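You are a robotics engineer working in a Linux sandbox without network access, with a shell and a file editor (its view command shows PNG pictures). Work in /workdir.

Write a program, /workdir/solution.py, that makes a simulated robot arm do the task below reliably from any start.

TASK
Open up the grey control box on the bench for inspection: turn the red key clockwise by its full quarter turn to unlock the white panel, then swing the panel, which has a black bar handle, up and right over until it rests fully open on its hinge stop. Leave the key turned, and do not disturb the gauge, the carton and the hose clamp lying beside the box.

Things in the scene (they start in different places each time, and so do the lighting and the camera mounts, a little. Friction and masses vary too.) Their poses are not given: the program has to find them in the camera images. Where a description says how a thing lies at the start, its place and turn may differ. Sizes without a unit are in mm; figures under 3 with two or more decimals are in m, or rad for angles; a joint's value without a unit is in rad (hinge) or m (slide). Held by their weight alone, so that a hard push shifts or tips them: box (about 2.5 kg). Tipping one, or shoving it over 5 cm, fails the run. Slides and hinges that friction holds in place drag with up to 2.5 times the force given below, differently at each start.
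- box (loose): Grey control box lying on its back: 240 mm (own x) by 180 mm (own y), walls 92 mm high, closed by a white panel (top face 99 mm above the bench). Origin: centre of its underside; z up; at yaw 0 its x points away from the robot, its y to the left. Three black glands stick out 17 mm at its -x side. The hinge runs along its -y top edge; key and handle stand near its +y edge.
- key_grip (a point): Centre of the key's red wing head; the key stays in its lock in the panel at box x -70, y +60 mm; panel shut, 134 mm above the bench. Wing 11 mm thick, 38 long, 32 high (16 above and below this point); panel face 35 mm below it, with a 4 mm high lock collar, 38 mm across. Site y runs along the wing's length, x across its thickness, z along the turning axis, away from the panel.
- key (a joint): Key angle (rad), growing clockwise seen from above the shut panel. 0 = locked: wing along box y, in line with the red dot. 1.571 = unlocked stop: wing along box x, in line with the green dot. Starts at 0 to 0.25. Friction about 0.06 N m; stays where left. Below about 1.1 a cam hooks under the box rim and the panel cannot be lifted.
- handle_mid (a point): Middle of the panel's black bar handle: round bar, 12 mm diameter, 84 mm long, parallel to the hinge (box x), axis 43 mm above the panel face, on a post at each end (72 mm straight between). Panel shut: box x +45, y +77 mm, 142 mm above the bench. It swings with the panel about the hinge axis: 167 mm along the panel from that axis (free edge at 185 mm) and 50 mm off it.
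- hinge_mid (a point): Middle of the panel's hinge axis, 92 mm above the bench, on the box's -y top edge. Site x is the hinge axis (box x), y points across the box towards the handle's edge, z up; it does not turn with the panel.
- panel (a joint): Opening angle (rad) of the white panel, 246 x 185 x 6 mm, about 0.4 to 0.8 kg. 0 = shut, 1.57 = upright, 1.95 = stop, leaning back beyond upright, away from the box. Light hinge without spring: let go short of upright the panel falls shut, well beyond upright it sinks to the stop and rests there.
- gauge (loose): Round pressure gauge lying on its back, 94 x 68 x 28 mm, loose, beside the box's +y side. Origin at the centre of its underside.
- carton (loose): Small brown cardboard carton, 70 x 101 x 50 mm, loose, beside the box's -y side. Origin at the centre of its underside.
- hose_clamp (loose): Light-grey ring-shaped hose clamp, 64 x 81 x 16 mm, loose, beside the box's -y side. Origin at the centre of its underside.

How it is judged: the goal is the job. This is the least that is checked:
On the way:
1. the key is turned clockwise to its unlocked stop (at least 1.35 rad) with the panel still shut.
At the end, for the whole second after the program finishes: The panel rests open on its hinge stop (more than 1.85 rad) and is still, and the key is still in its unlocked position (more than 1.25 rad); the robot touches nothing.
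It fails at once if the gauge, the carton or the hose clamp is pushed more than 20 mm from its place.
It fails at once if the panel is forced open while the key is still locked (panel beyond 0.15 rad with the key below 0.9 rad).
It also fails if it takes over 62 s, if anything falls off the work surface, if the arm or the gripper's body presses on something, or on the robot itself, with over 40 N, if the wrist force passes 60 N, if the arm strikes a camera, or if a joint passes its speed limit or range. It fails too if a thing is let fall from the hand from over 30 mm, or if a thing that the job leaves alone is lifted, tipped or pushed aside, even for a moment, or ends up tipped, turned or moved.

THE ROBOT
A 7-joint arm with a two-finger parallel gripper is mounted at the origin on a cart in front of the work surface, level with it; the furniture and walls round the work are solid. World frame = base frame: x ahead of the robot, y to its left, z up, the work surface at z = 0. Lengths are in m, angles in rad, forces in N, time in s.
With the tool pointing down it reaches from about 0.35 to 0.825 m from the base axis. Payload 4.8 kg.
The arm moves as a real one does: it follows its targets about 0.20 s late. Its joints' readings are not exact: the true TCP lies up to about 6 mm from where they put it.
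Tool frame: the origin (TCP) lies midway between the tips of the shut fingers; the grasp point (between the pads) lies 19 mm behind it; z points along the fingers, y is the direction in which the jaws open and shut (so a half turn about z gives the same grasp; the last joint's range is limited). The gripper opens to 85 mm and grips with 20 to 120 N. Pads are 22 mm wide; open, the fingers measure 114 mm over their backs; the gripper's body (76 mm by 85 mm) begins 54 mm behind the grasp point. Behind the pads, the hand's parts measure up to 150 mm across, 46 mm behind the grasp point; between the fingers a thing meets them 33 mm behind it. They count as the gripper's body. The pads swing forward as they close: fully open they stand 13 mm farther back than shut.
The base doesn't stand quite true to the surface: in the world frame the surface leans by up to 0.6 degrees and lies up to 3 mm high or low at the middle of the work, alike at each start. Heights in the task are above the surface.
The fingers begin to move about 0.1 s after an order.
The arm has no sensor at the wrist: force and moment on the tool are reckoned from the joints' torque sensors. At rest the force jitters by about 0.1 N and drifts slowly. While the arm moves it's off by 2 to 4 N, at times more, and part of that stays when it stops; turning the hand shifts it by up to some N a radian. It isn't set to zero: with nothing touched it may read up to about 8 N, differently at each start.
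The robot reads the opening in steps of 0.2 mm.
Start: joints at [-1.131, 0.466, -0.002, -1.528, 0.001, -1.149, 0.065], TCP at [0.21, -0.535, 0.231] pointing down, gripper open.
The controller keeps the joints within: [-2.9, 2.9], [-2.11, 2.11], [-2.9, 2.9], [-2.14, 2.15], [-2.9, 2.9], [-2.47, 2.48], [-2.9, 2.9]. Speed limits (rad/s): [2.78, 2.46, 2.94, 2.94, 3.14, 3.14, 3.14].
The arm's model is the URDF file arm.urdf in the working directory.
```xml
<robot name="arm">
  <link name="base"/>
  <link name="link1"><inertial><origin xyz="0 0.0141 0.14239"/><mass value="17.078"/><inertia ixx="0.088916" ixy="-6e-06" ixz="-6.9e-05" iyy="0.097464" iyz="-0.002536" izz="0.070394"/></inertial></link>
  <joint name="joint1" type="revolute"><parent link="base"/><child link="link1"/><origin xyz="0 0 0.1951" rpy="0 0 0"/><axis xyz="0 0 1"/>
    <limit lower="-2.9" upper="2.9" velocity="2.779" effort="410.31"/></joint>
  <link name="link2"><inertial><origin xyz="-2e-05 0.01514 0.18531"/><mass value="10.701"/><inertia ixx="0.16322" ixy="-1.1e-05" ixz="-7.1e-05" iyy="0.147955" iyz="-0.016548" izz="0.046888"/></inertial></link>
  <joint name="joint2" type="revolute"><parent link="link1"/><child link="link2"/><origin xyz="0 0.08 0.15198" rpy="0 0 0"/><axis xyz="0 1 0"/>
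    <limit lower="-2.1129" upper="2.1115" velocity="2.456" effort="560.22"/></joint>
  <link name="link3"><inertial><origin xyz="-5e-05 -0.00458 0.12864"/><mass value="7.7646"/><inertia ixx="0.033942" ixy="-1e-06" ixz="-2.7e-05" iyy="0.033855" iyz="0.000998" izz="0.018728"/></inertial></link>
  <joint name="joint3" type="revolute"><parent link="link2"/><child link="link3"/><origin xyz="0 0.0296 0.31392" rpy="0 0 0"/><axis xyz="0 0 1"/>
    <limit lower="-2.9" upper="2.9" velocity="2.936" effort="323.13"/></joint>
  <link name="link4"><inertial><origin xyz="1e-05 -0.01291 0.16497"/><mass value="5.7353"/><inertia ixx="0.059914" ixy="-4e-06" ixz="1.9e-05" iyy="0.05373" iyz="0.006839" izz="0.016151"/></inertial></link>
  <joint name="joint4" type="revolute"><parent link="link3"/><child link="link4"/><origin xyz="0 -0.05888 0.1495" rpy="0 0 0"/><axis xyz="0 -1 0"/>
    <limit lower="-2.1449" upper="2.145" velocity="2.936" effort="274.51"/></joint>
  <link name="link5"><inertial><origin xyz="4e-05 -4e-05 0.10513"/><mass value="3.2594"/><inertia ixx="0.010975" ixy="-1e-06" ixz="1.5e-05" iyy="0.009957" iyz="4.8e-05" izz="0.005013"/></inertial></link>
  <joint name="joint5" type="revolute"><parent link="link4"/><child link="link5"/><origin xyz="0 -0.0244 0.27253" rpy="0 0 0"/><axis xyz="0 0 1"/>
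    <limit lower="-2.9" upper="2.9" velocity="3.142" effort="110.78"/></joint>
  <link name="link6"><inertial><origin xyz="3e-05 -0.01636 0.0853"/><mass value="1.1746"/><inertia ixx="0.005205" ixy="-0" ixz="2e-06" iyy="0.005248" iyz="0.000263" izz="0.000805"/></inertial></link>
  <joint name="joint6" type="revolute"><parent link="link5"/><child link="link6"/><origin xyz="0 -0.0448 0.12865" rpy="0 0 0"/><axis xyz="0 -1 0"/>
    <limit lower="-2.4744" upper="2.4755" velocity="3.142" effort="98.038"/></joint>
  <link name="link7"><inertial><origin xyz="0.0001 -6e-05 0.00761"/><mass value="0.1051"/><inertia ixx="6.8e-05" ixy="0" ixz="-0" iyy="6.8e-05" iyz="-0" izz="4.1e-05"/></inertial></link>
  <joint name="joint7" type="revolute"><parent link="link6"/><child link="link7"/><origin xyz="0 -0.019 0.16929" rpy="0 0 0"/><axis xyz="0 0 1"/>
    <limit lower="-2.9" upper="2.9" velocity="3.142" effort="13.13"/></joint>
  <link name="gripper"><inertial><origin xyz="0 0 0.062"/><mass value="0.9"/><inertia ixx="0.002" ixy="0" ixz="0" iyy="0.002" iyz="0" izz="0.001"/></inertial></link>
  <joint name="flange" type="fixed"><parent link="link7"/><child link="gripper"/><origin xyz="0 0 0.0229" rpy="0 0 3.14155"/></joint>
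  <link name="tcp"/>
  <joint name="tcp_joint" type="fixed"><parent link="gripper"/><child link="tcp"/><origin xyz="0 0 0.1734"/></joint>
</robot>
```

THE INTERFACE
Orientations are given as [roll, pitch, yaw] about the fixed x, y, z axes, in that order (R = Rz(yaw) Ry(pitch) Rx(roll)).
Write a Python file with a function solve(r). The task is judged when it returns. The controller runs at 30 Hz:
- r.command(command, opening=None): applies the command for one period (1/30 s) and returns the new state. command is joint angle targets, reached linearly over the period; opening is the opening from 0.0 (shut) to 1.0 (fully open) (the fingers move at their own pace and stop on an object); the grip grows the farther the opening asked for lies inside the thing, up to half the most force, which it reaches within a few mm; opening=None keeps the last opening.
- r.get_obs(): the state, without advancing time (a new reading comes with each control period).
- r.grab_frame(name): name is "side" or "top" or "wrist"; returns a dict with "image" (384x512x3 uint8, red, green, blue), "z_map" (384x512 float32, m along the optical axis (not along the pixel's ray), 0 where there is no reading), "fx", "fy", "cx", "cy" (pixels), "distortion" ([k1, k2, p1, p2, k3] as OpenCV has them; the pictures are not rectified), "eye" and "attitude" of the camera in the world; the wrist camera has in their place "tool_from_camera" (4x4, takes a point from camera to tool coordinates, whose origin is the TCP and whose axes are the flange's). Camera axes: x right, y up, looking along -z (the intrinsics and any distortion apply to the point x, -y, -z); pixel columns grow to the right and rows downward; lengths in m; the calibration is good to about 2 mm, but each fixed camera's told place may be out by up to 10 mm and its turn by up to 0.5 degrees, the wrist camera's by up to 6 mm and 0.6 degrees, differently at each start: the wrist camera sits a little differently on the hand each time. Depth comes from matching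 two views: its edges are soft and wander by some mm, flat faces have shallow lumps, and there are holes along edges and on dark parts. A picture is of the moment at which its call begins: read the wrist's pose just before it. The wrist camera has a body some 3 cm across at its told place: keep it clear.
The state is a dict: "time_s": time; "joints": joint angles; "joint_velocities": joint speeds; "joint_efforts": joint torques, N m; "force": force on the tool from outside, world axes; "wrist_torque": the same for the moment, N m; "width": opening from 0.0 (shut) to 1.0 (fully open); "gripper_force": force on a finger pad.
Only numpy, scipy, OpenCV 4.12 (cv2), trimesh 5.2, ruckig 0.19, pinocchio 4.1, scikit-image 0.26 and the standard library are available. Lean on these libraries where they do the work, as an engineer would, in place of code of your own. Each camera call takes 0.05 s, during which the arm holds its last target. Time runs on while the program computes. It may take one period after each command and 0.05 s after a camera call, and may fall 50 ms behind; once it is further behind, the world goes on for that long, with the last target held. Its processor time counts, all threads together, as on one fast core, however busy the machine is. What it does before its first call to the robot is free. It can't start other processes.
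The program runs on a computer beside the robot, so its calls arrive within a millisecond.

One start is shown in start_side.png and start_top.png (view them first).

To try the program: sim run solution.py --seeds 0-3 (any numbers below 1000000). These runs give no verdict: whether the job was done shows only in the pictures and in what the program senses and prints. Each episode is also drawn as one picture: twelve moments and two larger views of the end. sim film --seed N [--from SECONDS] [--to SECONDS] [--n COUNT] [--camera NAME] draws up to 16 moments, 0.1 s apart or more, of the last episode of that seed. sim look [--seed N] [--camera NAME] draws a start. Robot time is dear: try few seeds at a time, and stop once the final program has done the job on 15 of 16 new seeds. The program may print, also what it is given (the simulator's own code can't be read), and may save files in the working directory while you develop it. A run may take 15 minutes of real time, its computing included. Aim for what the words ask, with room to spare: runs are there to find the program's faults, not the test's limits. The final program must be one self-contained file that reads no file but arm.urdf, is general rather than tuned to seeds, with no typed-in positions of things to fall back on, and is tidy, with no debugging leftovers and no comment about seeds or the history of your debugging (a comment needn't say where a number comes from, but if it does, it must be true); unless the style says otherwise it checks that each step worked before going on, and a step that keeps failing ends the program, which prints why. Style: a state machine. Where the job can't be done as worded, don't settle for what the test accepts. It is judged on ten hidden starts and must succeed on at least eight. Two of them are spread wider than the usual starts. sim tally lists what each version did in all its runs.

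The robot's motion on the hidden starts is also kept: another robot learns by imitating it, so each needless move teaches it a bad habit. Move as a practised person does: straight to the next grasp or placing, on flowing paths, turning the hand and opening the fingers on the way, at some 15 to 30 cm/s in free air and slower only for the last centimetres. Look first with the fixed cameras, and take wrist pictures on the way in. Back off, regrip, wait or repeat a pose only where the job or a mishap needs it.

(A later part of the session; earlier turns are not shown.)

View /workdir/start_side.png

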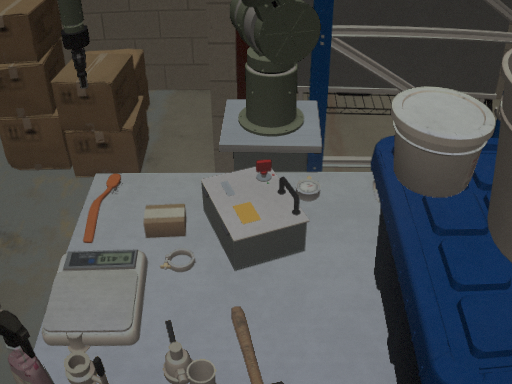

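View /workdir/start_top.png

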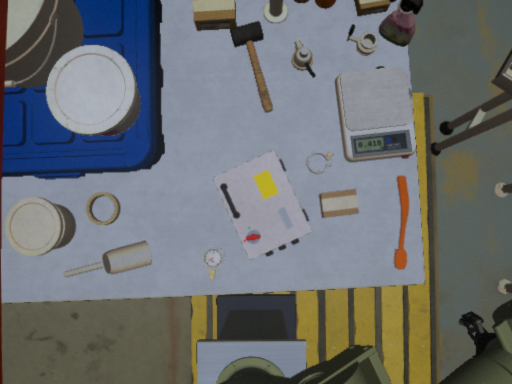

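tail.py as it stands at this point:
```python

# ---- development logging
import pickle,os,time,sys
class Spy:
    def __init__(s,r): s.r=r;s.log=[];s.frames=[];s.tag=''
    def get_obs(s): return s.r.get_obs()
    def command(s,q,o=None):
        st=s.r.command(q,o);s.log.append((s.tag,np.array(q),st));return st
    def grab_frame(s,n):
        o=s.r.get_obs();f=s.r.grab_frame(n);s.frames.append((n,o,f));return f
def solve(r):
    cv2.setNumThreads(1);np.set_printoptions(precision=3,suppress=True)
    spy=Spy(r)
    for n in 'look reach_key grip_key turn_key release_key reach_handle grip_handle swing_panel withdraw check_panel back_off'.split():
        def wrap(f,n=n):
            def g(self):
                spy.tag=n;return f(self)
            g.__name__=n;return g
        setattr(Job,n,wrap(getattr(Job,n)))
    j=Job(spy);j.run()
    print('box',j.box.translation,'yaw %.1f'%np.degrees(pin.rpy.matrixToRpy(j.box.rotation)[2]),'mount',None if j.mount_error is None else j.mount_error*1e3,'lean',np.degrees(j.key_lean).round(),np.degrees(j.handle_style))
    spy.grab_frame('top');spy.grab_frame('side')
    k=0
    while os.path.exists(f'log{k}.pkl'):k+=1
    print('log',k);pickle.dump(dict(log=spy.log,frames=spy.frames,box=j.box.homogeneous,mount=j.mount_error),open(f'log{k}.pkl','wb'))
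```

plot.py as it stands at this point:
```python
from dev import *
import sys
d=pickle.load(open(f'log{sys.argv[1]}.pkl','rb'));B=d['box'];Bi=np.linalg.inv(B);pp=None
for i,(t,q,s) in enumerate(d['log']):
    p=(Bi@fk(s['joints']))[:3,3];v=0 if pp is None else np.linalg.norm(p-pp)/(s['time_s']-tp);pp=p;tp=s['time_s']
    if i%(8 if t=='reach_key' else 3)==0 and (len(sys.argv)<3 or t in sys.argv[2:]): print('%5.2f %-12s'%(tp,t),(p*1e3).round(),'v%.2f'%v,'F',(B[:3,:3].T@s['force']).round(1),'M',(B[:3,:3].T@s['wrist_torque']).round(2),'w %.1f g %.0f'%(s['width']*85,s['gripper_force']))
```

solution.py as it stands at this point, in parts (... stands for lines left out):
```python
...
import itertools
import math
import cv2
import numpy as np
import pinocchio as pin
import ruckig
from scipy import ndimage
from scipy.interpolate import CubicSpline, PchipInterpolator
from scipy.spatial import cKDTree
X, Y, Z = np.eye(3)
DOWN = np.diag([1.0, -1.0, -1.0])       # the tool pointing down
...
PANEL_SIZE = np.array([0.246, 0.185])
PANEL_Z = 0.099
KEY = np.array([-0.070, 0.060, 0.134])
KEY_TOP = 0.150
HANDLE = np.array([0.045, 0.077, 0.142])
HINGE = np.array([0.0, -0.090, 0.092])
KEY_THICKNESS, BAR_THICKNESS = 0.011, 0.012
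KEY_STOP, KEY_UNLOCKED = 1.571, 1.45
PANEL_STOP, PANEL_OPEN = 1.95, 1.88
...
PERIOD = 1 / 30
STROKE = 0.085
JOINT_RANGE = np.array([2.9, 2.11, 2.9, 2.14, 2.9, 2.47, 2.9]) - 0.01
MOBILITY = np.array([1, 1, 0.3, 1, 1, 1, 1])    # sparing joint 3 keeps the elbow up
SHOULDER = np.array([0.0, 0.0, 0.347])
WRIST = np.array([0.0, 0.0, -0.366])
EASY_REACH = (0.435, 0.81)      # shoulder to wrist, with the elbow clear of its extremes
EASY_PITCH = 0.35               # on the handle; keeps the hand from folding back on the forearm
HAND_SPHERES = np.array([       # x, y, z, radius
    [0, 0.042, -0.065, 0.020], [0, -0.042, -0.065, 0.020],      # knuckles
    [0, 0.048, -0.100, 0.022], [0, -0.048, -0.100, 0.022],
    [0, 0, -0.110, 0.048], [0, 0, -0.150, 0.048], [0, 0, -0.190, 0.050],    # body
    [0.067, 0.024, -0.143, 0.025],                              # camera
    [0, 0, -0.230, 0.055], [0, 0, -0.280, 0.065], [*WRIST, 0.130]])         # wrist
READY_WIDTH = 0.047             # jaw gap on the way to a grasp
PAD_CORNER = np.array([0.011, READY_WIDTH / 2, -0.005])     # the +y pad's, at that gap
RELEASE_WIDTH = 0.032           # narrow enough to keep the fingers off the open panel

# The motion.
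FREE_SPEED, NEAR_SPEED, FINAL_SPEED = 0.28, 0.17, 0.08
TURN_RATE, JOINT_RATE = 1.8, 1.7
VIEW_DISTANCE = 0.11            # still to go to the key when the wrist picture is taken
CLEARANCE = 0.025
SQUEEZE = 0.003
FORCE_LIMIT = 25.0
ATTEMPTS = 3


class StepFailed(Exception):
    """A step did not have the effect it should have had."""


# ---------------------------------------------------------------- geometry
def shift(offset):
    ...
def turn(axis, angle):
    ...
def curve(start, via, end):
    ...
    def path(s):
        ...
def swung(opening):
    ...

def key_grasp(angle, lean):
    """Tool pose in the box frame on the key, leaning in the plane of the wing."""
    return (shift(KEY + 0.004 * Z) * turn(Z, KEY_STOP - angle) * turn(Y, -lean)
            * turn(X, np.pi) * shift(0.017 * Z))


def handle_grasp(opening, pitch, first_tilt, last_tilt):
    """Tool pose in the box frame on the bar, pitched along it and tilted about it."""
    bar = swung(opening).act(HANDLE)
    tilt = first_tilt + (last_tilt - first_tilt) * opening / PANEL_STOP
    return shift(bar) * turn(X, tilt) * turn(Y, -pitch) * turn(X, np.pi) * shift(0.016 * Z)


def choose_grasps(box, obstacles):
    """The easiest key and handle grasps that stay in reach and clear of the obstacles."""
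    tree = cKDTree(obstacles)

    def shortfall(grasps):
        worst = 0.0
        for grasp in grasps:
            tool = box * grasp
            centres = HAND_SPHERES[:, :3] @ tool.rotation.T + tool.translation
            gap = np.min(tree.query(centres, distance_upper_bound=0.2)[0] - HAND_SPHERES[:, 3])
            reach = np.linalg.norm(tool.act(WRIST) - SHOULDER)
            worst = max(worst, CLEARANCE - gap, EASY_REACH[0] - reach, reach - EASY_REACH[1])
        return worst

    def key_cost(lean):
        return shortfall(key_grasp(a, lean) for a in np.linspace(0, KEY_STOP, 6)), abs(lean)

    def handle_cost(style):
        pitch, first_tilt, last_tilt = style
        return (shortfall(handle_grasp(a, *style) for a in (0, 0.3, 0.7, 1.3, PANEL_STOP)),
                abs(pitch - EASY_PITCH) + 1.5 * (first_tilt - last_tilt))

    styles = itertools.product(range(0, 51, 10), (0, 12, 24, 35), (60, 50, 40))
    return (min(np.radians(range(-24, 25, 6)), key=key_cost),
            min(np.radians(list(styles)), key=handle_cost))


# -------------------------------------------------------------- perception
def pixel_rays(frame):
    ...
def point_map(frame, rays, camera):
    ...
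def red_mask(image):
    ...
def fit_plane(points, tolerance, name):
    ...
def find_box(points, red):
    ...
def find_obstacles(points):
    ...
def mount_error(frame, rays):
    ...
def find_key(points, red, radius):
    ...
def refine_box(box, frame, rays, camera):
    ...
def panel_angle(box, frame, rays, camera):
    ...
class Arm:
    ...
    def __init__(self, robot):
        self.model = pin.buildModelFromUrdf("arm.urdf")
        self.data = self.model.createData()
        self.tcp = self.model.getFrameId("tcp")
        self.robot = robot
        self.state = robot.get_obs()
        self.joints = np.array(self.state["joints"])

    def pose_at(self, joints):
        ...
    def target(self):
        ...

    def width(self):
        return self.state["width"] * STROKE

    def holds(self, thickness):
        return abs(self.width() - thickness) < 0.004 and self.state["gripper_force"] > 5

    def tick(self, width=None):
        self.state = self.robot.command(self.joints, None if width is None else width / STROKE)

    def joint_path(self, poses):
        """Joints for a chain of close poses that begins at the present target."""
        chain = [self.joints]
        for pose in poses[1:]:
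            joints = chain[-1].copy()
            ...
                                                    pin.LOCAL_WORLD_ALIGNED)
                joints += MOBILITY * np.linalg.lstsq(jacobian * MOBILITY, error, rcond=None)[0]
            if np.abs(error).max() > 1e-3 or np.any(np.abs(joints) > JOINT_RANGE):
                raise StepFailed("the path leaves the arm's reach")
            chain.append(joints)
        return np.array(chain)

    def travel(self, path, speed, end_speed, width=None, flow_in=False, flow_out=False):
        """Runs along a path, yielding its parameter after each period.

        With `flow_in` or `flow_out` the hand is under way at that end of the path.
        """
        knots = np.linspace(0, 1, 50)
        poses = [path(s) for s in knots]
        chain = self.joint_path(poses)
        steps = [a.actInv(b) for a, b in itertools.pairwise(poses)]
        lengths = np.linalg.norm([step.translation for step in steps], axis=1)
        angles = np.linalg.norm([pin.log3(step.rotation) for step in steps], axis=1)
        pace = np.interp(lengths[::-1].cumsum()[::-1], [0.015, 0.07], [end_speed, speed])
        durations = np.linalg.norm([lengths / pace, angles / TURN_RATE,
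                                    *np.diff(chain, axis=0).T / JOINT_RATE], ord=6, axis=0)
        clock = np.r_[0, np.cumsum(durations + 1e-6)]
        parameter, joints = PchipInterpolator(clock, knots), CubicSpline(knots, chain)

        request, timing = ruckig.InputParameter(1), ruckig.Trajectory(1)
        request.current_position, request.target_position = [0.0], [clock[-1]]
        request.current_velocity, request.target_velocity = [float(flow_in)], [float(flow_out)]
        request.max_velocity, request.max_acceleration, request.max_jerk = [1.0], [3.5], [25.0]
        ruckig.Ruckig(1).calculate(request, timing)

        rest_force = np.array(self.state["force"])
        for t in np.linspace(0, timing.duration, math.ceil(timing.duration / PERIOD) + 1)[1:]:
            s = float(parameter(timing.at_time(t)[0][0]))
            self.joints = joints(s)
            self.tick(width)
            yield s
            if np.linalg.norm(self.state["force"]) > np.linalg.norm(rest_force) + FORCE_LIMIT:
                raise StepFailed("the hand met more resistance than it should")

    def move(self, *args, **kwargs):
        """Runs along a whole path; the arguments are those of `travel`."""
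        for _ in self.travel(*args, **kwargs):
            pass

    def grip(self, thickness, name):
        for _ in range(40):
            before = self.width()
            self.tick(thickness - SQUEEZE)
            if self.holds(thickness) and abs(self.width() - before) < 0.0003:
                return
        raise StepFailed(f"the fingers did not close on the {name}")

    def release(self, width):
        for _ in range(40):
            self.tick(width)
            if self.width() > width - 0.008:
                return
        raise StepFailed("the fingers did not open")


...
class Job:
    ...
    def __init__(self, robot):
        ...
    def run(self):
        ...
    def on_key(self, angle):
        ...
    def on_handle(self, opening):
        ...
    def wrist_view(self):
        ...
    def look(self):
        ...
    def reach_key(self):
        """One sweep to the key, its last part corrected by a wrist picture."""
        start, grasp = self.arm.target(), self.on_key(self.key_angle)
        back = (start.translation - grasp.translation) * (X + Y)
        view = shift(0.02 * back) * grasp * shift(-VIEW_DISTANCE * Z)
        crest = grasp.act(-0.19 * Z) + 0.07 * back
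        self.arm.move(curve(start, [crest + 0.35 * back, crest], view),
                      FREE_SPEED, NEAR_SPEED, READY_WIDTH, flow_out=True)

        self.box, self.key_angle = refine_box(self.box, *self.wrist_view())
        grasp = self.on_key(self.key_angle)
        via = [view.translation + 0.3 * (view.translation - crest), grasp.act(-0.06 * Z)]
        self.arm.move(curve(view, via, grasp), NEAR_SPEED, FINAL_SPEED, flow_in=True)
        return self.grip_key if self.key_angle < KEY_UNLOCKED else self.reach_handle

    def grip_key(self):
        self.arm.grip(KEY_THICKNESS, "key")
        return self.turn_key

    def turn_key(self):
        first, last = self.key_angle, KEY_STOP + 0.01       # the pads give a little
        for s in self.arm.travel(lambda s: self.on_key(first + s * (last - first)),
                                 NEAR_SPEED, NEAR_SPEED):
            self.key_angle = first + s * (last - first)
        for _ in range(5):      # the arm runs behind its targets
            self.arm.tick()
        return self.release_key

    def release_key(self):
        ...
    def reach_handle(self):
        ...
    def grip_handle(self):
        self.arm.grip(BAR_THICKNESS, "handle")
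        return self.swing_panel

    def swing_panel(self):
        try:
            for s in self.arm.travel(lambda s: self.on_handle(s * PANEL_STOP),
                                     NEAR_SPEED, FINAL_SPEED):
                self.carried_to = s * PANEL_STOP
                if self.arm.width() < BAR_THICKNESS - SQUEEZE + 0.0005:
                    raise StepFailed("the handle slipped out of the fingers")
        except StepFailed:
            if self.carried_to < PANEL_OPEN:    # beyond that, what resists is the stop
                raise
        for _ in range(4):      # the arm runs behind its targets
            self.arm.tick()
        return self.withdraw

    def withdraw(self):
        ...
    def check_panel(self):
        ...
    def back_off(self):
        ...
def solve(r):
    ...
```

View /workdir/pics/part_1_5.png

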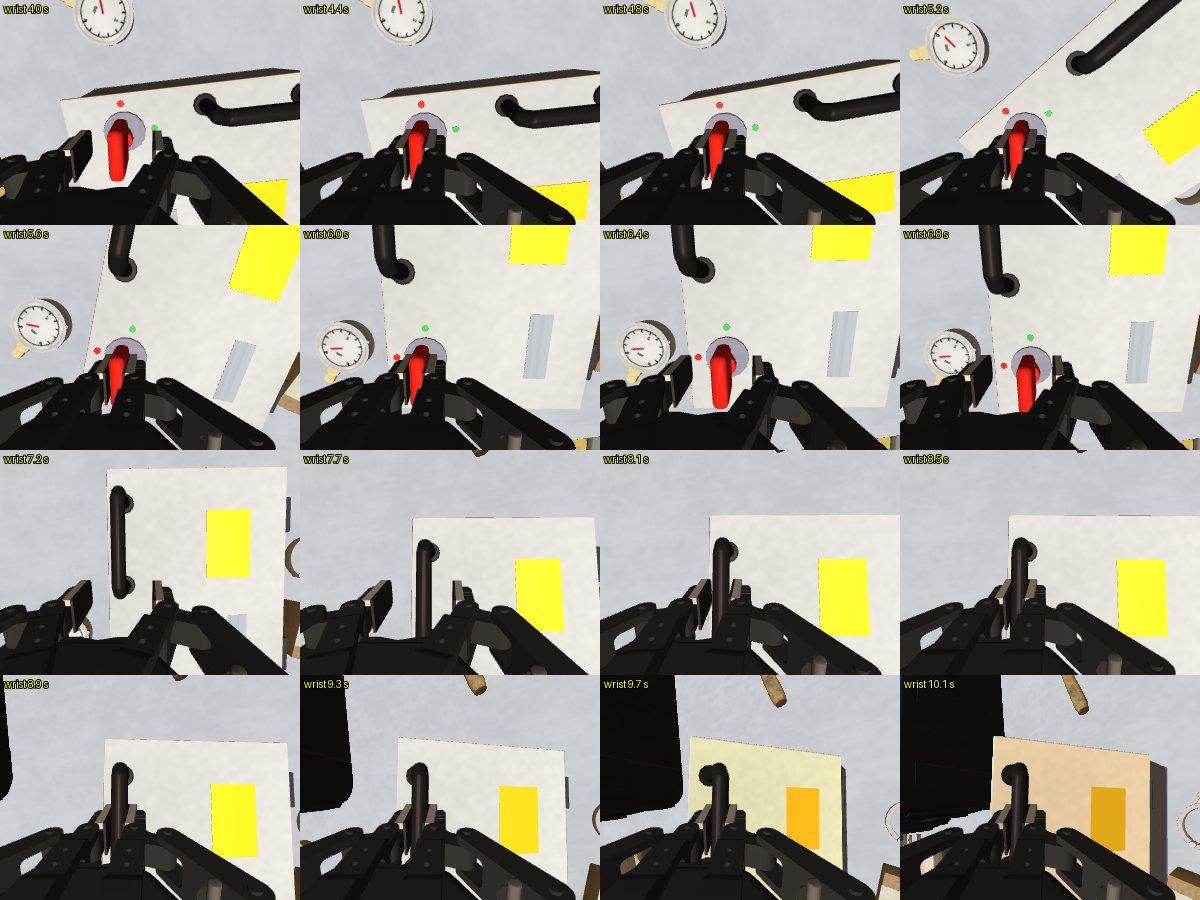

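```bash
cd /workdir; python - <<'E'
s=open('tail.py').read()
a=s.index("    j=Job(spy);j.run()")
s=s[:a]+'''    j=Job(spy)
    k=0
    while os.path.exists(f'log{k}.pkl'):k+=1
    try:
        j.run();spy.grab_frame('top');spy.grab_frame('side')
    finally:
        print('log',k,'box',j.box.translation,'yaw %.1f'%np.degrees(pin.rpy.matrixToRpy(j.box.rotation)[2]),'mount',None if j.mount_error is None else j.mount_error*1e3,'lean',np.degrees(j.key_lean).round(),np.degrees(j.handle_style))
        pickle.dump(dict(log=spy.log,frames=spy.frames,box=j.box.homogeneous,mount=j.mount_error),open(f'log{k}.pkl','wb'))
'''
open('tail.py','w').write(s)
E
cat solution.py tail.py | sed 's/^ATTEMPTS = 3/ATTEMPTS = 1/; s/^FORCE_LIMIT = 25.0/FORCE_LIMIT = 20.0/' | sed "s/j.run();/j.run();spy.tag='after';[j.arm.tick(.016) for _ in range(15)];/" > t.py; sim run t.py --seeds 5; sed -i "s/else 3)/else 2)/" plot.py; python plot.py 0
```

```text
seed 5: stopped at 10.13 s: the force at the wrist passed 60 N (10.13 s)
  peaks (forces smoothed over 0.04 s; joint_speed as a share of its limit): {'wrist_N': 64.03, 'joint_speed': 0.48}
  printed:
    swing_panel failed: the hand met more resistance than it should
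    Giving up after 1 failures.
    log 0 box [ 0.576 -0.03  -0.004] yaw -7.8 mount [-3.976 -2.344  0.358] lean 0.0 [20.  0. 60.]
seed 5 drawn, picture: /workdir/pics/film_6_5.png
1 run
 0.13 reach_key    [-291. -550.  240.] v0.00 F [-0.6 -1.4 -0.5] M [-0.52  0.2  -0.02] w 84.9 g 0
 0.40 reach_key    [-291. -549.  240.] v0.03 F [ 0.1 -2.3 -0.6] M [-0.63 -0.02 -0.18] w 58.7 g 0
 0.67 reach_key    [-276. -506.  245.] v0.26 F [ 0.3 -4.8 -0.9] M [-1.53 -0.07 -0.44] w 47.0 g 0
 0.93 reach_key    [-250. -440.  262.] v0.27 F [ 0.6 -3.5 -0.3] M [-1.19 -0.18 -0.36] w 47.0 g 0
 1.20 reach_key    [-225. -372.  272.] v0.28 F [ 1.2 -2.  -1.1] M [-0.81 -0.34 -0.34] w 47.0 g 0
 1.47 reach_key    [-198. -304.  280.] v0.28 F [-1.3 -4.3 -0.1] M [-1.35  0.41  0.24] w 47.0 g 0
 1.73 reach_key    [-173. -234.  287.] v0.28 F [-1.6 -3.6 -1.4] M [-1.4   0.44  0.51] w 47.0 g 0
 2.00 reach_key    [-150. -166.  289.] v0.26 F [-0.8 -4.5 -0.7] M [-1.52  0.19  0.68] w 47.0 g 0
 2.27 reach_key    [-131. -101.  288.] v0.25 F [ 0.6 -4.4 -0.1] M [-1.35 -0.22  0.69] w 47.0 g 0
 2.53 reach_key    [-111.  -42.  281.] v0.23 F [-0.8 -6.5  0.6] M [-1.95  0.3   1.39] w 47.0 g 0
 2.80 reach_key    [-91.  12. 262.] v0.22 F [ 0.4 -6.9  1.2] M [-2.19  0.11  1.5 ] w 47.0 g 0
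 3.12 reach_key    [-73.  47. 226.] v0.14 F [-0.1 -6.3 -0.1] M [-1.85 -0.01  1.17] w 47.0 g 0
 3.38 reach_key    [-68.  57. 187.] v0.16 F [ 1.1 -6.  -1. ] M [-1.78 -0.47  1.22] w 47.0 g 0
 3.65 reach_key    [-68.  59. 153.] v0.11 F [ 0.8 -6.4 -0.9] M [-1.91 -0.34  1.26] w 47.0 g 0
 3.92 reach_key    [-70.  60. 129.] v0.07 F [ 1.1 -7.1 -0.5] M [-2.12 -0.37  1.39] w 47.0 g 0
 4.05 grip_key     [-71.  60. 123.] v0.03 F [ 1.7 -7.   1.3] M [-2.28 -0.2   1.43] w 47.0 g 0
 4.12 grip_key     [-70.  60. 121.] v0.01 F [ 1.3 -7.1  1.2] M [-2.3  -0.12  1.41] w 47.0 g 0
 4.18 grip_key     [-70.  60. 121.] v0.01 F [ 1.2 -7.   0.8] M [-2.25 -0.17  1.38] w 38.8 g 0
 4.25 grip_key     [-70.  60. 121.] v0.00 F [ 1.  -7.2  0.6] M [-2.29 -0.19  1.42] w 28.8 g 0
 4.32 grip_key     [-70.  60. 121.] v0.00 F [-7.  -5.7  3.1] M [-1.92  1.39  1.39] w 18.9 g 4
 4.38 grip_key     [-70.  60. 121.] v0.01 F [ 3.9 -8.4 47.7] M [-2.84 -0.23  1.27] w 10.0 g 85
 4.45 turn_key     [-69.  60. 121.] v0.00 F [ 1.4 -0.5 49.9] M [-1.12 -0.09  1.27] w 10.0 g 85
 4.52 turn_key     [-69.  60. 121.] v0.00 F [ 1.4 -0.7 49.5] M [-1.12 -0.09  1.26] w 10.0 g 85
 4.58 turn_key     [-69.  60. 121.] v0.00 F [ 1.7 -0.9 49.5] M [-1.19 -0.12  1.4 ] w 10.0 g 85
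 4.65 turn_key     [-69.  60. 121.] v0.00 F [ 2.  -1.3 49.2] M [-1.24 -0.23  1.51] w 10.0 g 85
 4.72 turn_key     [-70.  60. 121.] v0.00 F [ 5.4 -9.2 46.6] M [-2.77 -1.17  1.61] w 10.0 g 85
 4.78 turn_key     [-70.  60. 121.] v0.00 F [  9.4 -17.7  44. ] M [-4.37 -2.17  1.66] w 10.0 g 85
 4.85 turn_key     [-70.  61. 121.] v0.00 F [  8.8 -14.1  41.1] M [-3.56 -1.92  1.39] w 10.0 g 84
 4.92 turn_key     [-70.  61. 122.] v0.00 F [ 6.8 -9.5 32.6] M [-2.6  -1.35  1.32] w 10.0 g 83
 4.98 turn_key     [-70.  61. 122.] v0.00 F [ 8.5 -4.8 21.5] M [-1.66 -1.49  1.38] w 10.0 g 82
 5.05 turn_key     [-70.  60. 122.] v0.01 F [ 6.8 -1.8 13.9] M [-0.66 -1.23  0.85] w 10.0 g 81
 5.12 turn_key     [-71.  60. 122.] v0.01 F [ 9.4 -4.4 26.9] M [-1.39 -1.82  1.16] w 10.0 g 84
 5.18 turn_key     [-71.  60. 122.] v0.00 F [10.3 -3.8 34.8] M [-1.3  -1.85  1.28] w 10.0 g 85
 5.25 turn_key     [-71.  60. 122.] v0.00 F [10.7 -6.1 26.1] M [-1.73 -1.96  1.18] w 10.0 g 84
 5.32 turn_key     [-71.  60. 122.] v0.00 F [10.2 -6.6 28.2] M [-1.96 -2.18  1.22] w 10.0 g 84
 5.38 turn_key     [-71.  59. 122.] v0.00 F [ 9.2 -5.8 30.3] M [-1.72 -2.01  0.89] w 10.0 g 85
 5.45 turn_key     [-71.  59. 122.] v0.00 F [ 8.7 -8.5 30.3] M [-2.52 -2.08  1.08] w 10.0 g 85
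 5.52 turn_key     [-71.  59. 122.] v0.00 F [ 7.4 -9.4 33.1] M [-2.56 -1.24  1.17] w 10.0 g 85
 5.58 turn_key     [-71.  59. 122.] v0.00 F [ 7.4 -9.9 32.2] M [-2.8  -1.46  0.97] w 10.0 g 85
 5.65 turn_key     [-71.  59. 122.] v0.00 F [  5.2 -10.6  34.2] M [-2.87 -0.81  1.07] w 10.0 g 86
 5.72 turn_key     [-70.  59. 122.] v0.00 F [  6.  -10.5  37.4] M [-2.65 -0.95  0.66] w 10.0 g 86
 5.78 turn_key     [-70.  59. 122.] v0.00 F [  3.8 -10.5  39.4] M [-2.46 -0.26  0.74] w 10.0 g 86
 5.85 turn_key     [-70.  59. 122.] v0.00 F [  3.4 -11.6  40.2] M [-2.74 -0.15  0.81] w 10.0 g 87
 5.92 turn_key     [-70.  59. 122.] v0.00 F [  3.1 -10.3  38.8] M [-2.39 -0.13  0.68] w 10.0 g 86
 5.98 release_key  [-70.  59. 122.] v0.00 F [ 3.9 -9.5 37.9] M [-2.11 -0.31  0.49] w 10.0 g 86
 6.05 release_key  [-70.  59. 122.] v0.00 F [ 4.8 -9.  37. ] M [-2.03 -0.58  0.35] w 10.0 g 86
 6.12 release_key  [-71.  59. 121.] v0.01 F [1.9 4.7 7.5] M [ 0.37 -0.39  0.35] w 18.2 g 4
 6.18 release_key  [-71.  60. 121.] v0.01 F [-0.5 -4.  -0.1] M [-1.19  0.17  0.54] w 28.3 g 0
 6.25 release_key  [-72.  60. 120.] v0.01 F [-0.  -3.6 -0.3] M [-1.17 -0.    0.44] w 38.1 g 0
 6.37 reach_handle [-72.  60. 119.] v0.01 F [-0.3 -3.6 -0.2] M [-1.15  0.03  0.44] w 47.0 g 0
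 6.43 reach_handle [-72.  60. 120.] v0.01 F [-1.2 -2.3 -0.3] M [-0.74  0.32  0.45] w 47.0 g 0
 6.50 reach_handle [-71.  60. 120.] v0.01 F [ 0.6 -2.1 -0.1] M [-0.64 -0.19  0.15] w 47.0 g 0
 6.57 reach_handle [-70.  60. 121.] v0.01 F [-0.2 -2.5 -0.2] M [-0.79  0.07  0.33] w 47.0 g 0
 6.63 reach_handle [-70.  60. 122.] v0.02 F [-0.1 -3.8 -1.4] M [-1.37 -0.16  0.43] w 47.0 g 0
 6.70 reach_handle [-68.  61. 123.] v0.05 F [ 0.6 -4.6 -0.1] M [-1.38 -0.26  0.37] w 47.0 g 0
 6.77 reach_handle [-64.  62. 126.] v0.08 F [ 0.3 -4.4  0.6] M [-1.2   0.02  0.46] w 47.0 g 0
 6.83 reach_handle [-59.  63. 128.] v0.08 F [-0.9 -4.5 -2.1] M [-1.73  0.05  0.64] w 47.0 g 0
 6.90 reach_handle [-51.  63. 132.] v0.16 F [-2.7 -4.6 -1.9] M [-1.7   0.63  0.88] w 47.0 g 0
 6.97 reach_handle [-39.  65. 137.] v0.20 F [-1.2 -2.4 -1.2] M [-0.83  0.25  0.33] w 47.0 g 0
 7.03 reach_handle [-25.  67. 143.] v0.24 F [-1.1 -5.8 -1.4] M [-2.14  0.34  0.69] w 47.0 g 0
 7.10 reach_handle [-11.  70. 148.] v0.21 F [ 0.4 -4.  -0.5] M [-1.52  0.05  0.32] w 47.0 g 0
 7.17 reach_handle [ -0.  71. 150.] v0.16 F [-2.2 -4.7 -0.9] M [-1.81  0.8   0.67] w 47.0 g 0
 7.23 reach_handle [  9.  72. 151.] v0.13 F [-2.4 -3.6 -1.4] M [-1.3   0.87  0.53] w 47.0 g 0
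 7.30 reach_handle [ 17.  73. 151.] v0.13 F [-3.4 -4.4 -3. ] M [-1.92  1.19  0.71] w 47.0 g 0
 7.37 reach_handle [ 25.  75. 151.] v0.12 F [-2.3 -3.7 -1.5] M [-1.5   0.96  0.51] w 47.0 g 0
 7.43 reach_handle [ 32.  76. 151.] v0.11 F [-2.5 -3.7 -0.8] M [-1.4   1.04  0.5 ] w 47.0 g 0
 7.50 reach_handle [ 38.  77. 149.] v0.09 F [-1.1 -2.5 -1.2] M [-1.04  0.63  0.24] w 47.0 g 0
 7.57 reach_handle [ 43.  77. 146.] v0.08 F [-1.9 -4.  -1.8] M [-1.61  0.86  0.36] w 47.0 g 0
 7.63 reach_handle [ 47.  78. 142.] v0.08 F [-1.8 -3.7 -1.8] M [-1.58  0.91  0.38] w 47.0 g 0
 7.70 reach_handle [ 50.  78. 138.] v0.07 F [-2.2 -5.3 -1.7] M [-2.03  1.06  0.44] w 47.0 g 0
 7.77 reach_handle [ 50.  78. 133.] v0.07 F [-1.8 -4.  -0.7] M [-1.38  0.88  0.34] w 47.0 g 0
 7.83 grip_handle  [ 50.  77. 129.] v0.05 F [-2.5 -3.8 -3. ] M [-1.67  1.06  0.44] w 47.0 g 0
 7.90 grip_handle  [ 50.  77. 127.] v0.03 F [-2.8 -4.3 -2.1] M [-1.72  1.18  0.5 ] w 47.0 g 0
 7.97 grip_handle  [ 50.  77. 126.] v0.01 F [-2.8 -3.9 -2. ] M [-1.55  1.21  0.51] w 38.8 g 0
 8.03 grip_handle  [ 50.  77. 126.] v0.00 F [-2.7 -4.  -1.7] M [-1.57  1.14  0.47] w 28.8 g 0
 8.10 grip_handle  [ 50.  77. 126.] v0.00 F [-2.8 -3.6 -1.6] M [-1.46  1.18  0.5 ] w 18.9 g 0
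 8.17 grip_handle  [ 51.  77. 126.] v0.00 F [-1.3 -6.9  4. ] M [-2.1   0.89  0.41] w 10.4 g 47
 8.23 swing_panel  [ 51.  77. 127.] v0.00 F [-4.4 -4.4  5. ] M [-1.56  1.1   0.59] w 10.2 g 54
 8.30 swing_panel  [ 51.  77. 126.] v0.00 F [-4.1 -4.7  4.7] M [-1.6   1.09  0.56] w 10.2 g 54
 8.37 swing_panel  [ 51.  77. 127.] v0.00 F [-4.1 -4.6  4.7] M [-1.6   1.08  0.56] w 10.2 g 54
 8.43 swing_panel  [ 51.  77. 127.] v0.00 F [-4.  -4.6  3.7] M [-1.58  1.17  0.54] w 10.2 g 53
 8.50 swing_panel  [ 50.  77. 127.] v0.01 F [ 1.4  0.2 -4.4] M [-0.71  0.6   0.52] w 10.2 g 53
 8.57 swing_panel  [ 49.  76. 128.] v0.03 F [ 1.5 -0.8 -6. ] M [-0.98  0.48  0.41] w 10.2 g 53
 8.63 swing_panel  [ 47.  75. 130.] v0.07 F [ 2.4 -0.5 -5.6] M [-0.95  0.3   0.56] w 10.2 g 53
 8.70 swing_panel  [ 43.  71. 134.] v0.10 F [ 1.1 -3.3 -5.8] M [-1.44  0.28  0.39] w 10.2 g 53
 8.77 swing_panel  [ 42.  68. 141.] v0.13 F [-1.6 -2.8 -7.3] M [-1.5   0.99  0.75] w 10.2 g 53
 8.83 swing_panel  [ 42.  63. 150.] v0.17 F [-1.7 -2.8 -6.8] M [-1.19  0.88  0.5 ] w 10.2 g 53
 8.90 swing_panel  [ 43.  58. 161.] v0.18 F [ -2.4  -3.9 -10.1] M [-1.77  1.05  0.52] w 10.2 g 53
 8.97 swing_panel  [ 43.  52. 171.] v0.17 F [-0.8 -3.1 -7.8] M [-1.75  0.71  0.56] w 10.0 g 52
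 9.03 swing_panel  [ 44.  46. 180.] v0.17 F [-1.7 -0.8 -8.4] M [-0.86  1.09  0.87] w 10.0 g 52
 9.10 swing_panel  [ 44.  39. 189.] v0.16 F [-0.7 -1.6 -9.3] M [-0.91  0.83  0.61] w 10.0 g 52
 9.17 swing_panel  [ 44.  32. 197.] v0.16 F [-0.3 -2.3 -6.4] M [-1.14  0.62  0.46] w 10.0 g 52
 9.23 swing_panel  [ 44.  24. 204.] v0.16 F [-0.6 -2.8 -7.8] M [-1.38  0.7   0.49] w 10.0 g 52
 9.30 swing_panel  [ 43.  16. 211.] v0.16 F [-1.7 -0.  -3.9] M [-0.68  0.76  0.77] w 10.0 g 52
 9.37 swing_panel  [ 43.   8. 218.] v0.17 F [-2.9 -4.6 -9.3] M [-2.16  1.14  0.62] w 10.0 g 52
 9.43 swing_panel  [ 43.  -2. 225.] v0.18 F [ -3.3  -5.3 -15. ] M [-2.36  1.56  0.72] w 10.0 g 51
 9.50 swing_panel  [ 44. -12. 232.] v0.18 F [ -1.9  -6.8 -15. ] M [-2.92  1.22  0.39] w 10.0 g 51
 9.57 swing_panel  [ 44. -22. 238.] v0.17 F [ -3.3  -5.6 -15.6] M [-2.71  1.52  0.78] w 10.0 g 51
 9.63 swing_panel  [ 44. -31. 242.] v0.16 F [-2.7 -0.5 -6.7] M [-0.92  0.91  0.4 ] w 10.0 g 51
 9.70 swing_panel  [ 44. -41. 246.] v0.16 F [-2.5 -0.2 -6. ] M [-1.17  0.81  0.72] w 10.0 g 51
 9.77 swing_panel  [ 45. -52. 248.] v0.16 F [-1.8 -1.3 -2.5] M [-0.67  0.6   0.56] w 10.0 g 52
 9.83 swing_panel  [ 45. -62. 250.] v0.16 F [-2.8  0.3  1.1] M [-0.27  0.53  0.91] w 10.0 g 52
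 9.90 swing_panel  [ 45. -73. 252.] v0.16 F [-2.5  0.8  6.3] M [0.04 0.07 0.81] w 10.0 g 53
 9.97 swing_panel  [ 46. -84. 252.] v0.16 F [-2.5  1.8 15.8] M [ 1.02 -0.58  0.83] w 10.0 g 54
10.03 swing_panel  [ 46. -94. 253.] v0.15 F [-3.1  3.7 32.5] M [ 3.29 -1.46  1.  ] w 10.0 g 55
10.10 after        [  47. -104.  254.] v0.15 F [-4.   6.9 55.6] M [ 6.34 -2.76  1.17] w 10.0 g 57
```

```bash
cd /workdir; python - <<'E'
s=open('solution.py').read()
def rep(a,b):
    global s
    assert s.count(a)==1,a
    s=s.replace(a,b)
a=s.index('def handle_grasp');b=s.index('def choose_grasps')
s=s[:a]+'''def handle_grasp(opening, pitch, first_tilt, last_tilt):
    """Tool pose in the box frame on the bar, pitched along it and tilted about it.

    Most of the swivel comes early, so that the fingers point at the hinge by the time the
    panel is upright: the bar can then slide along the pads rather than wedge the panel.
    The hand gives way as far as the swivel rolls the bar towards the fingertips.
    """
    swivel = (PANEL_STOP + first_tilt - last_tilt) * (1 - (1 - opening / PANEL_STOP) ** 2)
    return (shift(swung(opening).act(HANDLE)) * turn(X, first_tilt + opening - swivel)
            * shift(swivel * BAR_THICKNESS / 2 * Z) * turn(Y, -pitch)
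            * turn(X, np.pi) * shift(0.019 * Z))


'''+s[b:]
rep("(0, 12, 24, 35), (60, 50, 40))","(0, 10, 20, 30), (50, 40))")
rep("SQUEEZE = 0.003\nFORCE_LIMIT = 25.0\nATTEMPTS = 3\n",'''FORCE_LIMIT = 25.0
ATTEMPTS = 3

# The grip is light, so that the pads slide before the stiff arm can strain the box.
KEY_GRIP, LIFT_GRIP, GUIDE_GRIP = 8.0, 14.0, 4.0
GRIP_STIFFNESS = 22e3           # pad force per m that the asked width lies inside the thing
MAX_SQUEEZE = 0.003
''')
rep('''        self.joints = np.array(self.state["joints"])
''','''        self.joints = np.array(self.state["joints"])
        self.asked_width = self.width()
''')
rep('''abs(self.width() - thickness) < 0.004 and self.state["gripper_force"] > 5''','''abs(self.width() - thickness) < 0.0025''')
rep('''    def tick(self, width=None):
        self.state = self.robot.command(self.joints, None if width is None else width / STROKE)
''','''    def tick(self):
        self.state = self.robot.command(self.joints, self.asked_width / STROKE)
''')
rep("end_speed, width=None, flow_in","end_speed, flow_in")
rep("            self.tick(width)\n            yield s","            self.tick()\n            yield s")
a=s.index('    def grip(self');b=s.index('        raise StepFailed("the fingers did not open")')
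s=s[:a]+'''    def squeeze(self, thickness, force):
        """Nudges the asked width towards the one that gives this pad force."""
        step = 0.1 * (self.state["gripper_force"] - force) / GRIP_STIFFNESS
        self.asked_width = np.clip(self.asked_width + step, thickness - MAX_SQUEEZE,
                                   thickness + 0.0005)

    def grip(self, thickness, force, name):
        self.asked_width = thickness - force / GRIP_STIFFNESS
        for _ in range(60):
            self.tick()
            if self.holds(thickness):
                if self.state["gripper_force"] > force / 2:
                    return
                self.squeeze(thickness, force)
        raise StepFailed(f"the fingers did not close on the {name}")

    def release(self, width):
        self.asked_width = width
        for _ in range(40):
            self.tick()
            if self.width() > width - 0.008:
                return
'''+s[b:]
rep('''        self.arm.move(curve(start, [crest + 0.35 * back, crest], view),
                      FREE_SPEED, NEAR_SPEED, READY_WIDTH, flow_out=True)''','''        self.arm.asked_width = READY_WIDTH
        self.arm.move(curve(start, [crest + 0.35 * back, crest], view),
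                      FREE_SPEED, NEAR_SPEED, flow_out=True)''')
rep('grip(KEY_THICKNESS, "key")','grip(KEY_THICKNESS, KEY_GRIP, "key")')
rep('grip(BAR_THICKNESS, "handle")','grip(BAR_THICKNESS, LIFT_GRIP, "handle")')
rep('''            self.key_angle = first + s * (last - first)
''','''            self.key_angle = first + s * (last - first)
            self.arm.squeeze(KEY_THICKNESS, KEY_GRIP)
''')
rep('''                if self.arm.width() < BAR_THICKNESS - SQUEEZE + 0.0005:
''','''                force = np.interp(self.carried_to, [0.7, 1.2], [LIFT_GRIP, GUIDE_GRIP])
                self.arm.squeeze(BAR_THICKNESS, force)
                if not self.arm.holds(BAR_THICKNESS):
''')
open('solution.py','w').write(s)
E
sed -i 's/s.log.append((s.tag,np.array(q),st))/s.log.append((s.tag,np.r_[q,o],st))/' tail.py
sed -i "s/'w %.1f g %.0f'%(/'a %.2f w %.1f g %.0f'%(q[-1]*85,/; s/else 2)/else 3)/" plot.py
python off.py | tail -n +10 | cut -c1-150
cat solution.py tail.py | sed 's/^ATTEMPTS = 3/ATTEMPTS = 1/' > t.py; sim run t.py --seeds 5; python plot.py 1 grip_key turn_key release_key grip_handle swing_panel withdraw
```

```text
ok eg 9.00 ez 0.37 [0.68  0.039] 28 key [0.59  0.059] 0.0 [50.  0. 50.] gap 0.076 v 0.51 j7 [1.131 1.037 0.244 1.977 1.965 1.464 2.48 ]
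wide
reach_key eg 9.00 ez 0.60 [ 0.46 -0.14] 0 key [ 0.39 -0.08] 0.0 [10.  0. 50.] gap 9.000 v 0.00 j1 [1.131 0.466 0.002 1.528 0.001 1.149 0.065]
reach_key eg 9.00 ez 0.60 [ 0.46 -0.14] 35 key [ 0.368 -0.131] 0.0 [30. 20. 40.] gap 9.000 v 0.00 j1 [1.131 0.466 0.002 1.528 0.001 1.149 0.065]
reach_key eg 9.00 ez 0.60 [0.46 0.  ] 0 key [0.39 0.06] -18.0 [10.  0. 50.] gap 9.000 v 0.00 j1 [1.131 0.466 0.002 1.528 0.001 1.149 0.065]
reach_key eg 9.00 ez 0.60 [0.46 0.  ] 35 key [0.368 0.009] 0.0 [20. 20. 50.] gap 9.000 v 0.00 j1 [1.131 0.466 0.002 1.528 0.001 1.149 0.065]
reach_handle eg 9.00 ez 0.49 [0.46 0.11] 0 key [0.39 0.17] 0.0 [20.  0. 50.] gap 0.150 v 0.49 j7 [1.131 0.466 0.107 2.099 0.049 1.182 1.026]
reach_key eg 9.00 ez 0.60 [0.46 0.11] 35 key [0.368 0.119] 0.0 [10.  0. 50.] gap 9.000 v 0.00 j1 [1.131 0.466 0.002 1.528 0.001 1.149 0.065]
ok eg 9.00 ez 0.45 [0.6  0.11] -35 key [0.577 0.199] 24.0 [ 0. 20. 50.] gap 0.019 v 0.54 j7 [1.131 0.717 0.265 2.058 1.03  1.342 1.535]
swing_panel eg 9.00 ez 0.38 [ 0.7  -0.14] 35 key [ 0.608 -0.131] 0.0 [50.  0. 40.] gap 0.252 v 0.49 j7 [1.131 0.661 0.155 1.761 1.289 1.267 2.266]
ok eg 0.27 ez 0.45 [0.7 0. ] -35 key [0.677 0.089] 24.0 [20. 10. 50.] gap 0.012 v 0.53 j7 [1.131 0.794 0.193 1.857 1.22  1.149 1.276]
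ok eg 0.30 ez 0.43 [0.7  0.11] -35 key [0.677 0.199] 24.0 [20. 30. 50.] gap -0.047 v 0.53 j7 [1.131 0.766 0.156 1.948 1.337 1.149 1.424]
back_off eg 9.00 ez 0.35 [0.7  0.11] 0 key [0.63 0.17] 24.0 [50. 20. 50.] gap 0.013 v 0.53 j7 [1.131 0.73  0.165 2.058 1.505 1.149 1.681]
seed 5: ran (13.35 s)
  peaks (forces smoothed over 0.04 s; joint_speed as a share of its limit): {'wrist_N': 50.24, 'joint_speed': 0.48}
  printed:
    Done: key turned to 1.54 rad, panel open at 1.94 rad.
    log 1 box [ 0.576 -0.03  -0.004] yaw -7.8 mount [-3.976 -2.344  0.358] lean 0.0 [20.  0. 50.]
seed 5 drawn, picture: /workdir/pics/film_7_5.png
1 run
 4.08 grip_key     [-71.  60. 122.] v0.02 F [ 1.5 -6.7  0.8] M [-2.15 -0.23  1.36] a 10.64 w 47.0 g 0
 4.18 grip_key     [-70.  60. 121.] v0.01 F [ 1.2 -7.   0.8] M [-2.25 -0.17  1.38] a 10.64 w 38.8 g 0
 4.28 grip_key     [-70.  60. 121.] v0.00 F [ 1.1 -7.3  0.6] M [-2.3  -0.16  1.42] a 10.64 w 23.9 g 0
 4.38 grip_key     [-70.  60. 121.] v0.01 F [ 3.9 -8.2 49. ] M [-2.72 -0.36  1.34] a 10.64 w 11.0 g 23
 4.48 turn_key     [-69.  60. 121.] v0.00 F [ 1.9 -0.5 51.6] M [-1.06 -0.22  1.23] a 10.86 w 10.9 g 33
 4.58 turn_key     [-69.  60. 121.] v0.00 F [ 2.2 -1.3 51.9] M [-1.29 -0.27  1.43] a 11.21 w 10.9 g 32
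 4.68 turn_key     [-70.  60. 121.] v0.00 F [ 5.1 -9.3 49.4] M [-2.79 -1.03  1.62] a 11.50 w 11.2 g 29
 4.78 turn_key     [-70.  61. 121.] v0.01 F [  9.1 -15.7  46.5] M [-3.88 -2.16  1.65] a 11.50 w 11.5 g 26
 4.88 turn_key     [-70.  61. 122.] v0.00 F [  6.8 -10.8  38.3] M [-2.86 -1.42  1.33] a 11.50 w 11.5 g 23
 4.98 turn_key     [-70.  60. 122.] v0.00 F [ 9.  -4.7 27.6] M [-1.67 -1.65  1.38] a 11.50 w 11.5 g 19
 5.08 turn_key     [-70.  60. 122.] v0.01 F [ 9.4 -5.2 28.7] M [-1.65 -1.6   1.14] a 11.50 w 11.5 g 18
 5.18 turn_key     [-71.  60. 122.] v0.00 F [ 9.7 -5.3 32.5] M [-1.7  -1.76  1.25] a 11.50 w 11.5 g 19
 5.28 turn_key     [-71.  59. 122.] v0.00 F [ 9.5 -7.2 31.3] M [-2.15 -1.98  1.23] a 11.50 w 11.5 g 19
 5.38 turn_key     [-70.  59. 122.] v0.00 F [ 8.5 -6.9 33.5] M [-2.04 -1.93  0.85] a 11.50 w 11.5 g 20
 5.48 turn_key     [-70.  59. 122.] v0.00 F [  7.8 -11.3  33.9] M [-3.3  -1.75  1.34] a 11.50 w 11.5 g 21
 5.58 turn_key     [-70.  59. 122.] v0.00 F [  7.3 -10.6  34.5] M [-3.02 -1.59  0.92] a 11.50 w 11.5 g 21
 5.68 turn_key     [-70.  59. 122.] v0.00 F [  6.1 -10.5  37.6] M [-2.73 -1.18  0.68] a 11.50 w 11.5 g 22
 5.78 turn_key     [-70.  59. 122.] v0.00 F [  4.4 -11.1  40.4] M [-2.67 -0.66  0.7 ] a 11.50 w 11.5 g 22
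 5.88 turn_key     [-70.  59. 122.] v0.00 F [  3.6 -10.9  40.4] M [-2.53 -0.4   0.74] a 11.50 w 11.5 g 22
 5.98 release_key  [-70.  59. 122.] v0.00 F [  4.5 -10.1  38.9] M [-2.35 -0.69  0.53] a 47.00 w 11.5 g 22
 6.08 release_key  [-71.  59. 121.] v0.02 F [ 1.1 -1.7 -0. ] M [-1.02 -0.22  0.33] a 47.00 w 19.7 g 0
 6.18 release_key  [-71.  60. 121.] v0.01 F [-0.1 -4.4  0.2] M [-1.34  0.09  0.56] a 47.00 w 34.6 g 0
 7.83 grip_handle  [ 51.  77. 124.] v0.03 F [-2.8 -3.9 -2.7] M [-1.65  1.15  0.48] a 11.36 w 47.0 g 0
 7.93 grip_handle  [ 51.  77. 124.] v0.00 F [-3.  -4.3 -2.1] M [-1.76  1.27  0.55] a 11.36 w 33.8 g 0
 8.03 grip_handle  [ 52.  77. 124.] v0.00 F [-2.9 -4.1 -2.2] M [-1.69  1.19  0.51] a 11.36 w 18.9 g 0
 8.13 swing_panel  [ 52.  77. 124.] v0.00 F [-2.9 -3.6 -1.4] M [-1.35  1.34  0.73] a 11.33 w 11.5 g 9
 8.23 swing_panel  [ 52.  77. 124.] v0.00 F [-2.1 -4.5 -1.4] M [-1.53  1.2   0.67] a 11.26 w 11.5 g 10
 8.33 swing_panel  [ 52.  77. 124.] v0.00 F [-1.5 -4.5 -6.2] M [-1.5   1.41  0.65] a 11.20 w 11.5 g 11
 8.43 swing_panel  [ 50.  76. 126.] v0.04 F [ 1.9 -0.1 -6.8] M [-0.79  0.62  0.7 ] a 11.16 w 11.4 g 11
 8.53 swing_panel  [ 47.  71. 132.] v0.11 F [ 1.4  0.  -6.9] M [-0.58  0.46  0.48] a 11.13 w 11.4 g 12
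 8.63 swing_panel  [ 45.  65. 145.] v0.17 F [-4.8 -4.2 -7.8] M [-1.42  1.58  0.37] a 11.10 w 11.4 g 13
 8.73 swing_panel  [ 48.  57. 163.] v0.20 F [-3.5 -5.3 -8.9] M [-1.62  1.58  0.3 ] a 11.09 w 11.4 g 13
 8.83 swing_panel  [ 49.  49. 179.] v0.18 F [-1.8 -6.5 -7.9] M [-1.79  1.21  0.17] a 11.07 w 11.4 g 13
 8.93 swing_panel  [ 49.  39. 193.] v0.17 F [ -1.   -5.1 -10.1] M [-1.75  1.23  0.4 ] a 11.05 w 11.4 g 13
 9.03 swing_panel  [ 49.  27. 205.] v0.17 F [-0.3 -2.8 -9.4] M [-1.06  1.2   0.56] a 11.04 w 11.4 g 13
 9.13 swing_panel  [ 49.  15. 216.] v0.17 F [ 1.6 -1.6 -8.3] M [-0.65  0.63  0.3 ] a 11.04 w 11.4 g 13
 9.23 swing_panel  [ 49.   2. 226.] v0.17 F [ 1.3 -5.  -8.5] M [-1.72  0.64  0.29] a 11.07 w 11.4 g 13
 9.33 swing_panel  [ 48. -13. 235.] v0.17 F [ 1.3 -5.1 -8.2] M [-1.51  0.65  0.2 ] a 11.13 w 11.4 g 13
 9.43 swing_panel  [ 48. -28. 242.] v0.16 F [ -0.3  -3.9 -11.8] M [-1.76  1.2   0.53] a 11.21 w 11.4 g 13
 9.53 swing_panel  [ 47. -43. 248.] v0.17 F [ -1.3  -6.7 -15.7] M [-2.41  1.4   0.24] a 11.31 w 11.4 g 13
 9.63 swing_panel  [ 47. -59. 254.] v0.17 F [ -0.2  -2.7 -14.8] M [-1.38  1.1   0.06] a 11.42 w 11.4 g 12
 9.73 swing_panel  [ 47. -75. 259.] v0.16 F [ -2.   -3.5 -15.7] M [-2.05  1.58  0.4 ] a 11.51 w 11.5 g 9
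 9.83 swing_panel  [ 47. -91. 260.] v0.17 F [-1.9 -1.1 -2. ] M [-0.92  1.18  0.92] a 11.57 w 11.5 g 7
 9.93 swing_panel  [  47. -108.  260.] v0.16 F [-3.4 -4.3 -3.6] M [-2.14  0.88  0.44] a 11.60 w 11.5 g 6
10.03 swing_panel  [  48. -124.  257.] v0.17 F [-4.6 -4.3 -0.5] M [-1.74  0.97  0.83] a 11.63 w 11.7 g 5
10.13 swing_panel  [  49. -140.  253.] v0.16 F [-3.8 -6.7  7. ] M [-1.44  0.26  0.52] a 11.65 w 11.7 g 5
10.23 swing_panel  [  49. -154.  247.] v0.14 F [-1.7 -8.6  6.1] M [-1.55 -0.04  0.07] a 11.67 w 11.7 g 5
10.33 swing_panel  [  49. -165.  241.] v0.12 F [ -1.9 -10.1   5.8] M [-1.39  0.06  0.22] a 11.68 w 11.7 g 5
10.43 swing_panel  [  49. -174.  236.] v0.10 F [-3.8 -9.   3.6] M [-1.75  0.29  1.  ] a 11.69 w 11.7 g 5
10.53 swing_panel  [  49. -181.  231.] v0.08 F [-0.9 -9.6  2.8] M [-1.74 -0.03  0.22] a 11.70 w 11.7 g 4
10.63 swing_panel  [  49. -187.  227.] v0.06 F [ -0.7 -11.7   2.4] M [-1.83 -0.01  0.25] a 11.70 w 11.7 g 4
10.73 swing_panel  [  49. -190.  223.] v0.04 F [  0.6 -12.2   1.9] M [-1.6  -0.04 -0.11] a 11.70 w 11.7 g 4
10.83 swing_panel  [  49. -191.  222.] v0.00 F [-1.4 -9.7  1.2] M [-1.15  0.26  0.46] a 11.70 w 11.7 g 4
10.93 withdraw     [  50. -190.  223.] v0.02 F [-3.9 -5.3 -5.9] M [-1.81  0.92  1.11] a 32.00 w 11.7 g 3
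11.03 withdraw     [  51. -189.  225.] v0.02 F [-1.7 -6.9 -1.4] M [-1.63  0.36  0.6 ] a 32.00 w 24.9 g 0
11.13 withdraw     [  52. -189.  225.] v0.01 F [-1.6 -6.8 -2.2] M [-1.92  0.37  0.65] a 32.00 w 31.9 g 0
11.23 withdraw     [  52. -189.  223.] v0.02 F [-0.3 -6.8 -2.3] M [-1.85  0.26  0.18] a 32.00 w 31.9 g 0
11.33 withdraw     [  51. -190.  223.] v0.02 F [ 0.1 -6.4 -3.6] M [-2.23  0.23  0.07] a 32.00 w 31.9 g 0
11.43 withdraw     [  49. -193.  226.] v0.06 F [-0.9 -4.9 -3.2] M [-1.98  0.31  0.35] a 32.00 w 31.9 g 0
11.53 withdraw     [  46. -200.  230.] v0.11 F [-1.4 -4.7 -3.2] M [-1.98  0.35  0.66] a 32.00 w 31.9 g 0
11.63 withdraw     [  41. -211.  237.] v0.15 F [-2.2 -4.9 -2. ] M [-1.47  0.43  0.83] a 32.00 w 31.9 g 0
11.73 withdraw     [  36. -223.  248.] v0.16 F [-3.2 -7.5 -2. ] M [-1.85  0.48  1.18] a 32.00 w 31.9 g 0
11.83 withdraw     [  33. -232.  257.] v0.13 F [-3.2 -6.6 -2.7] M [-2.12  0.47  1.11] a 32.00 w 31.9 g 0
```

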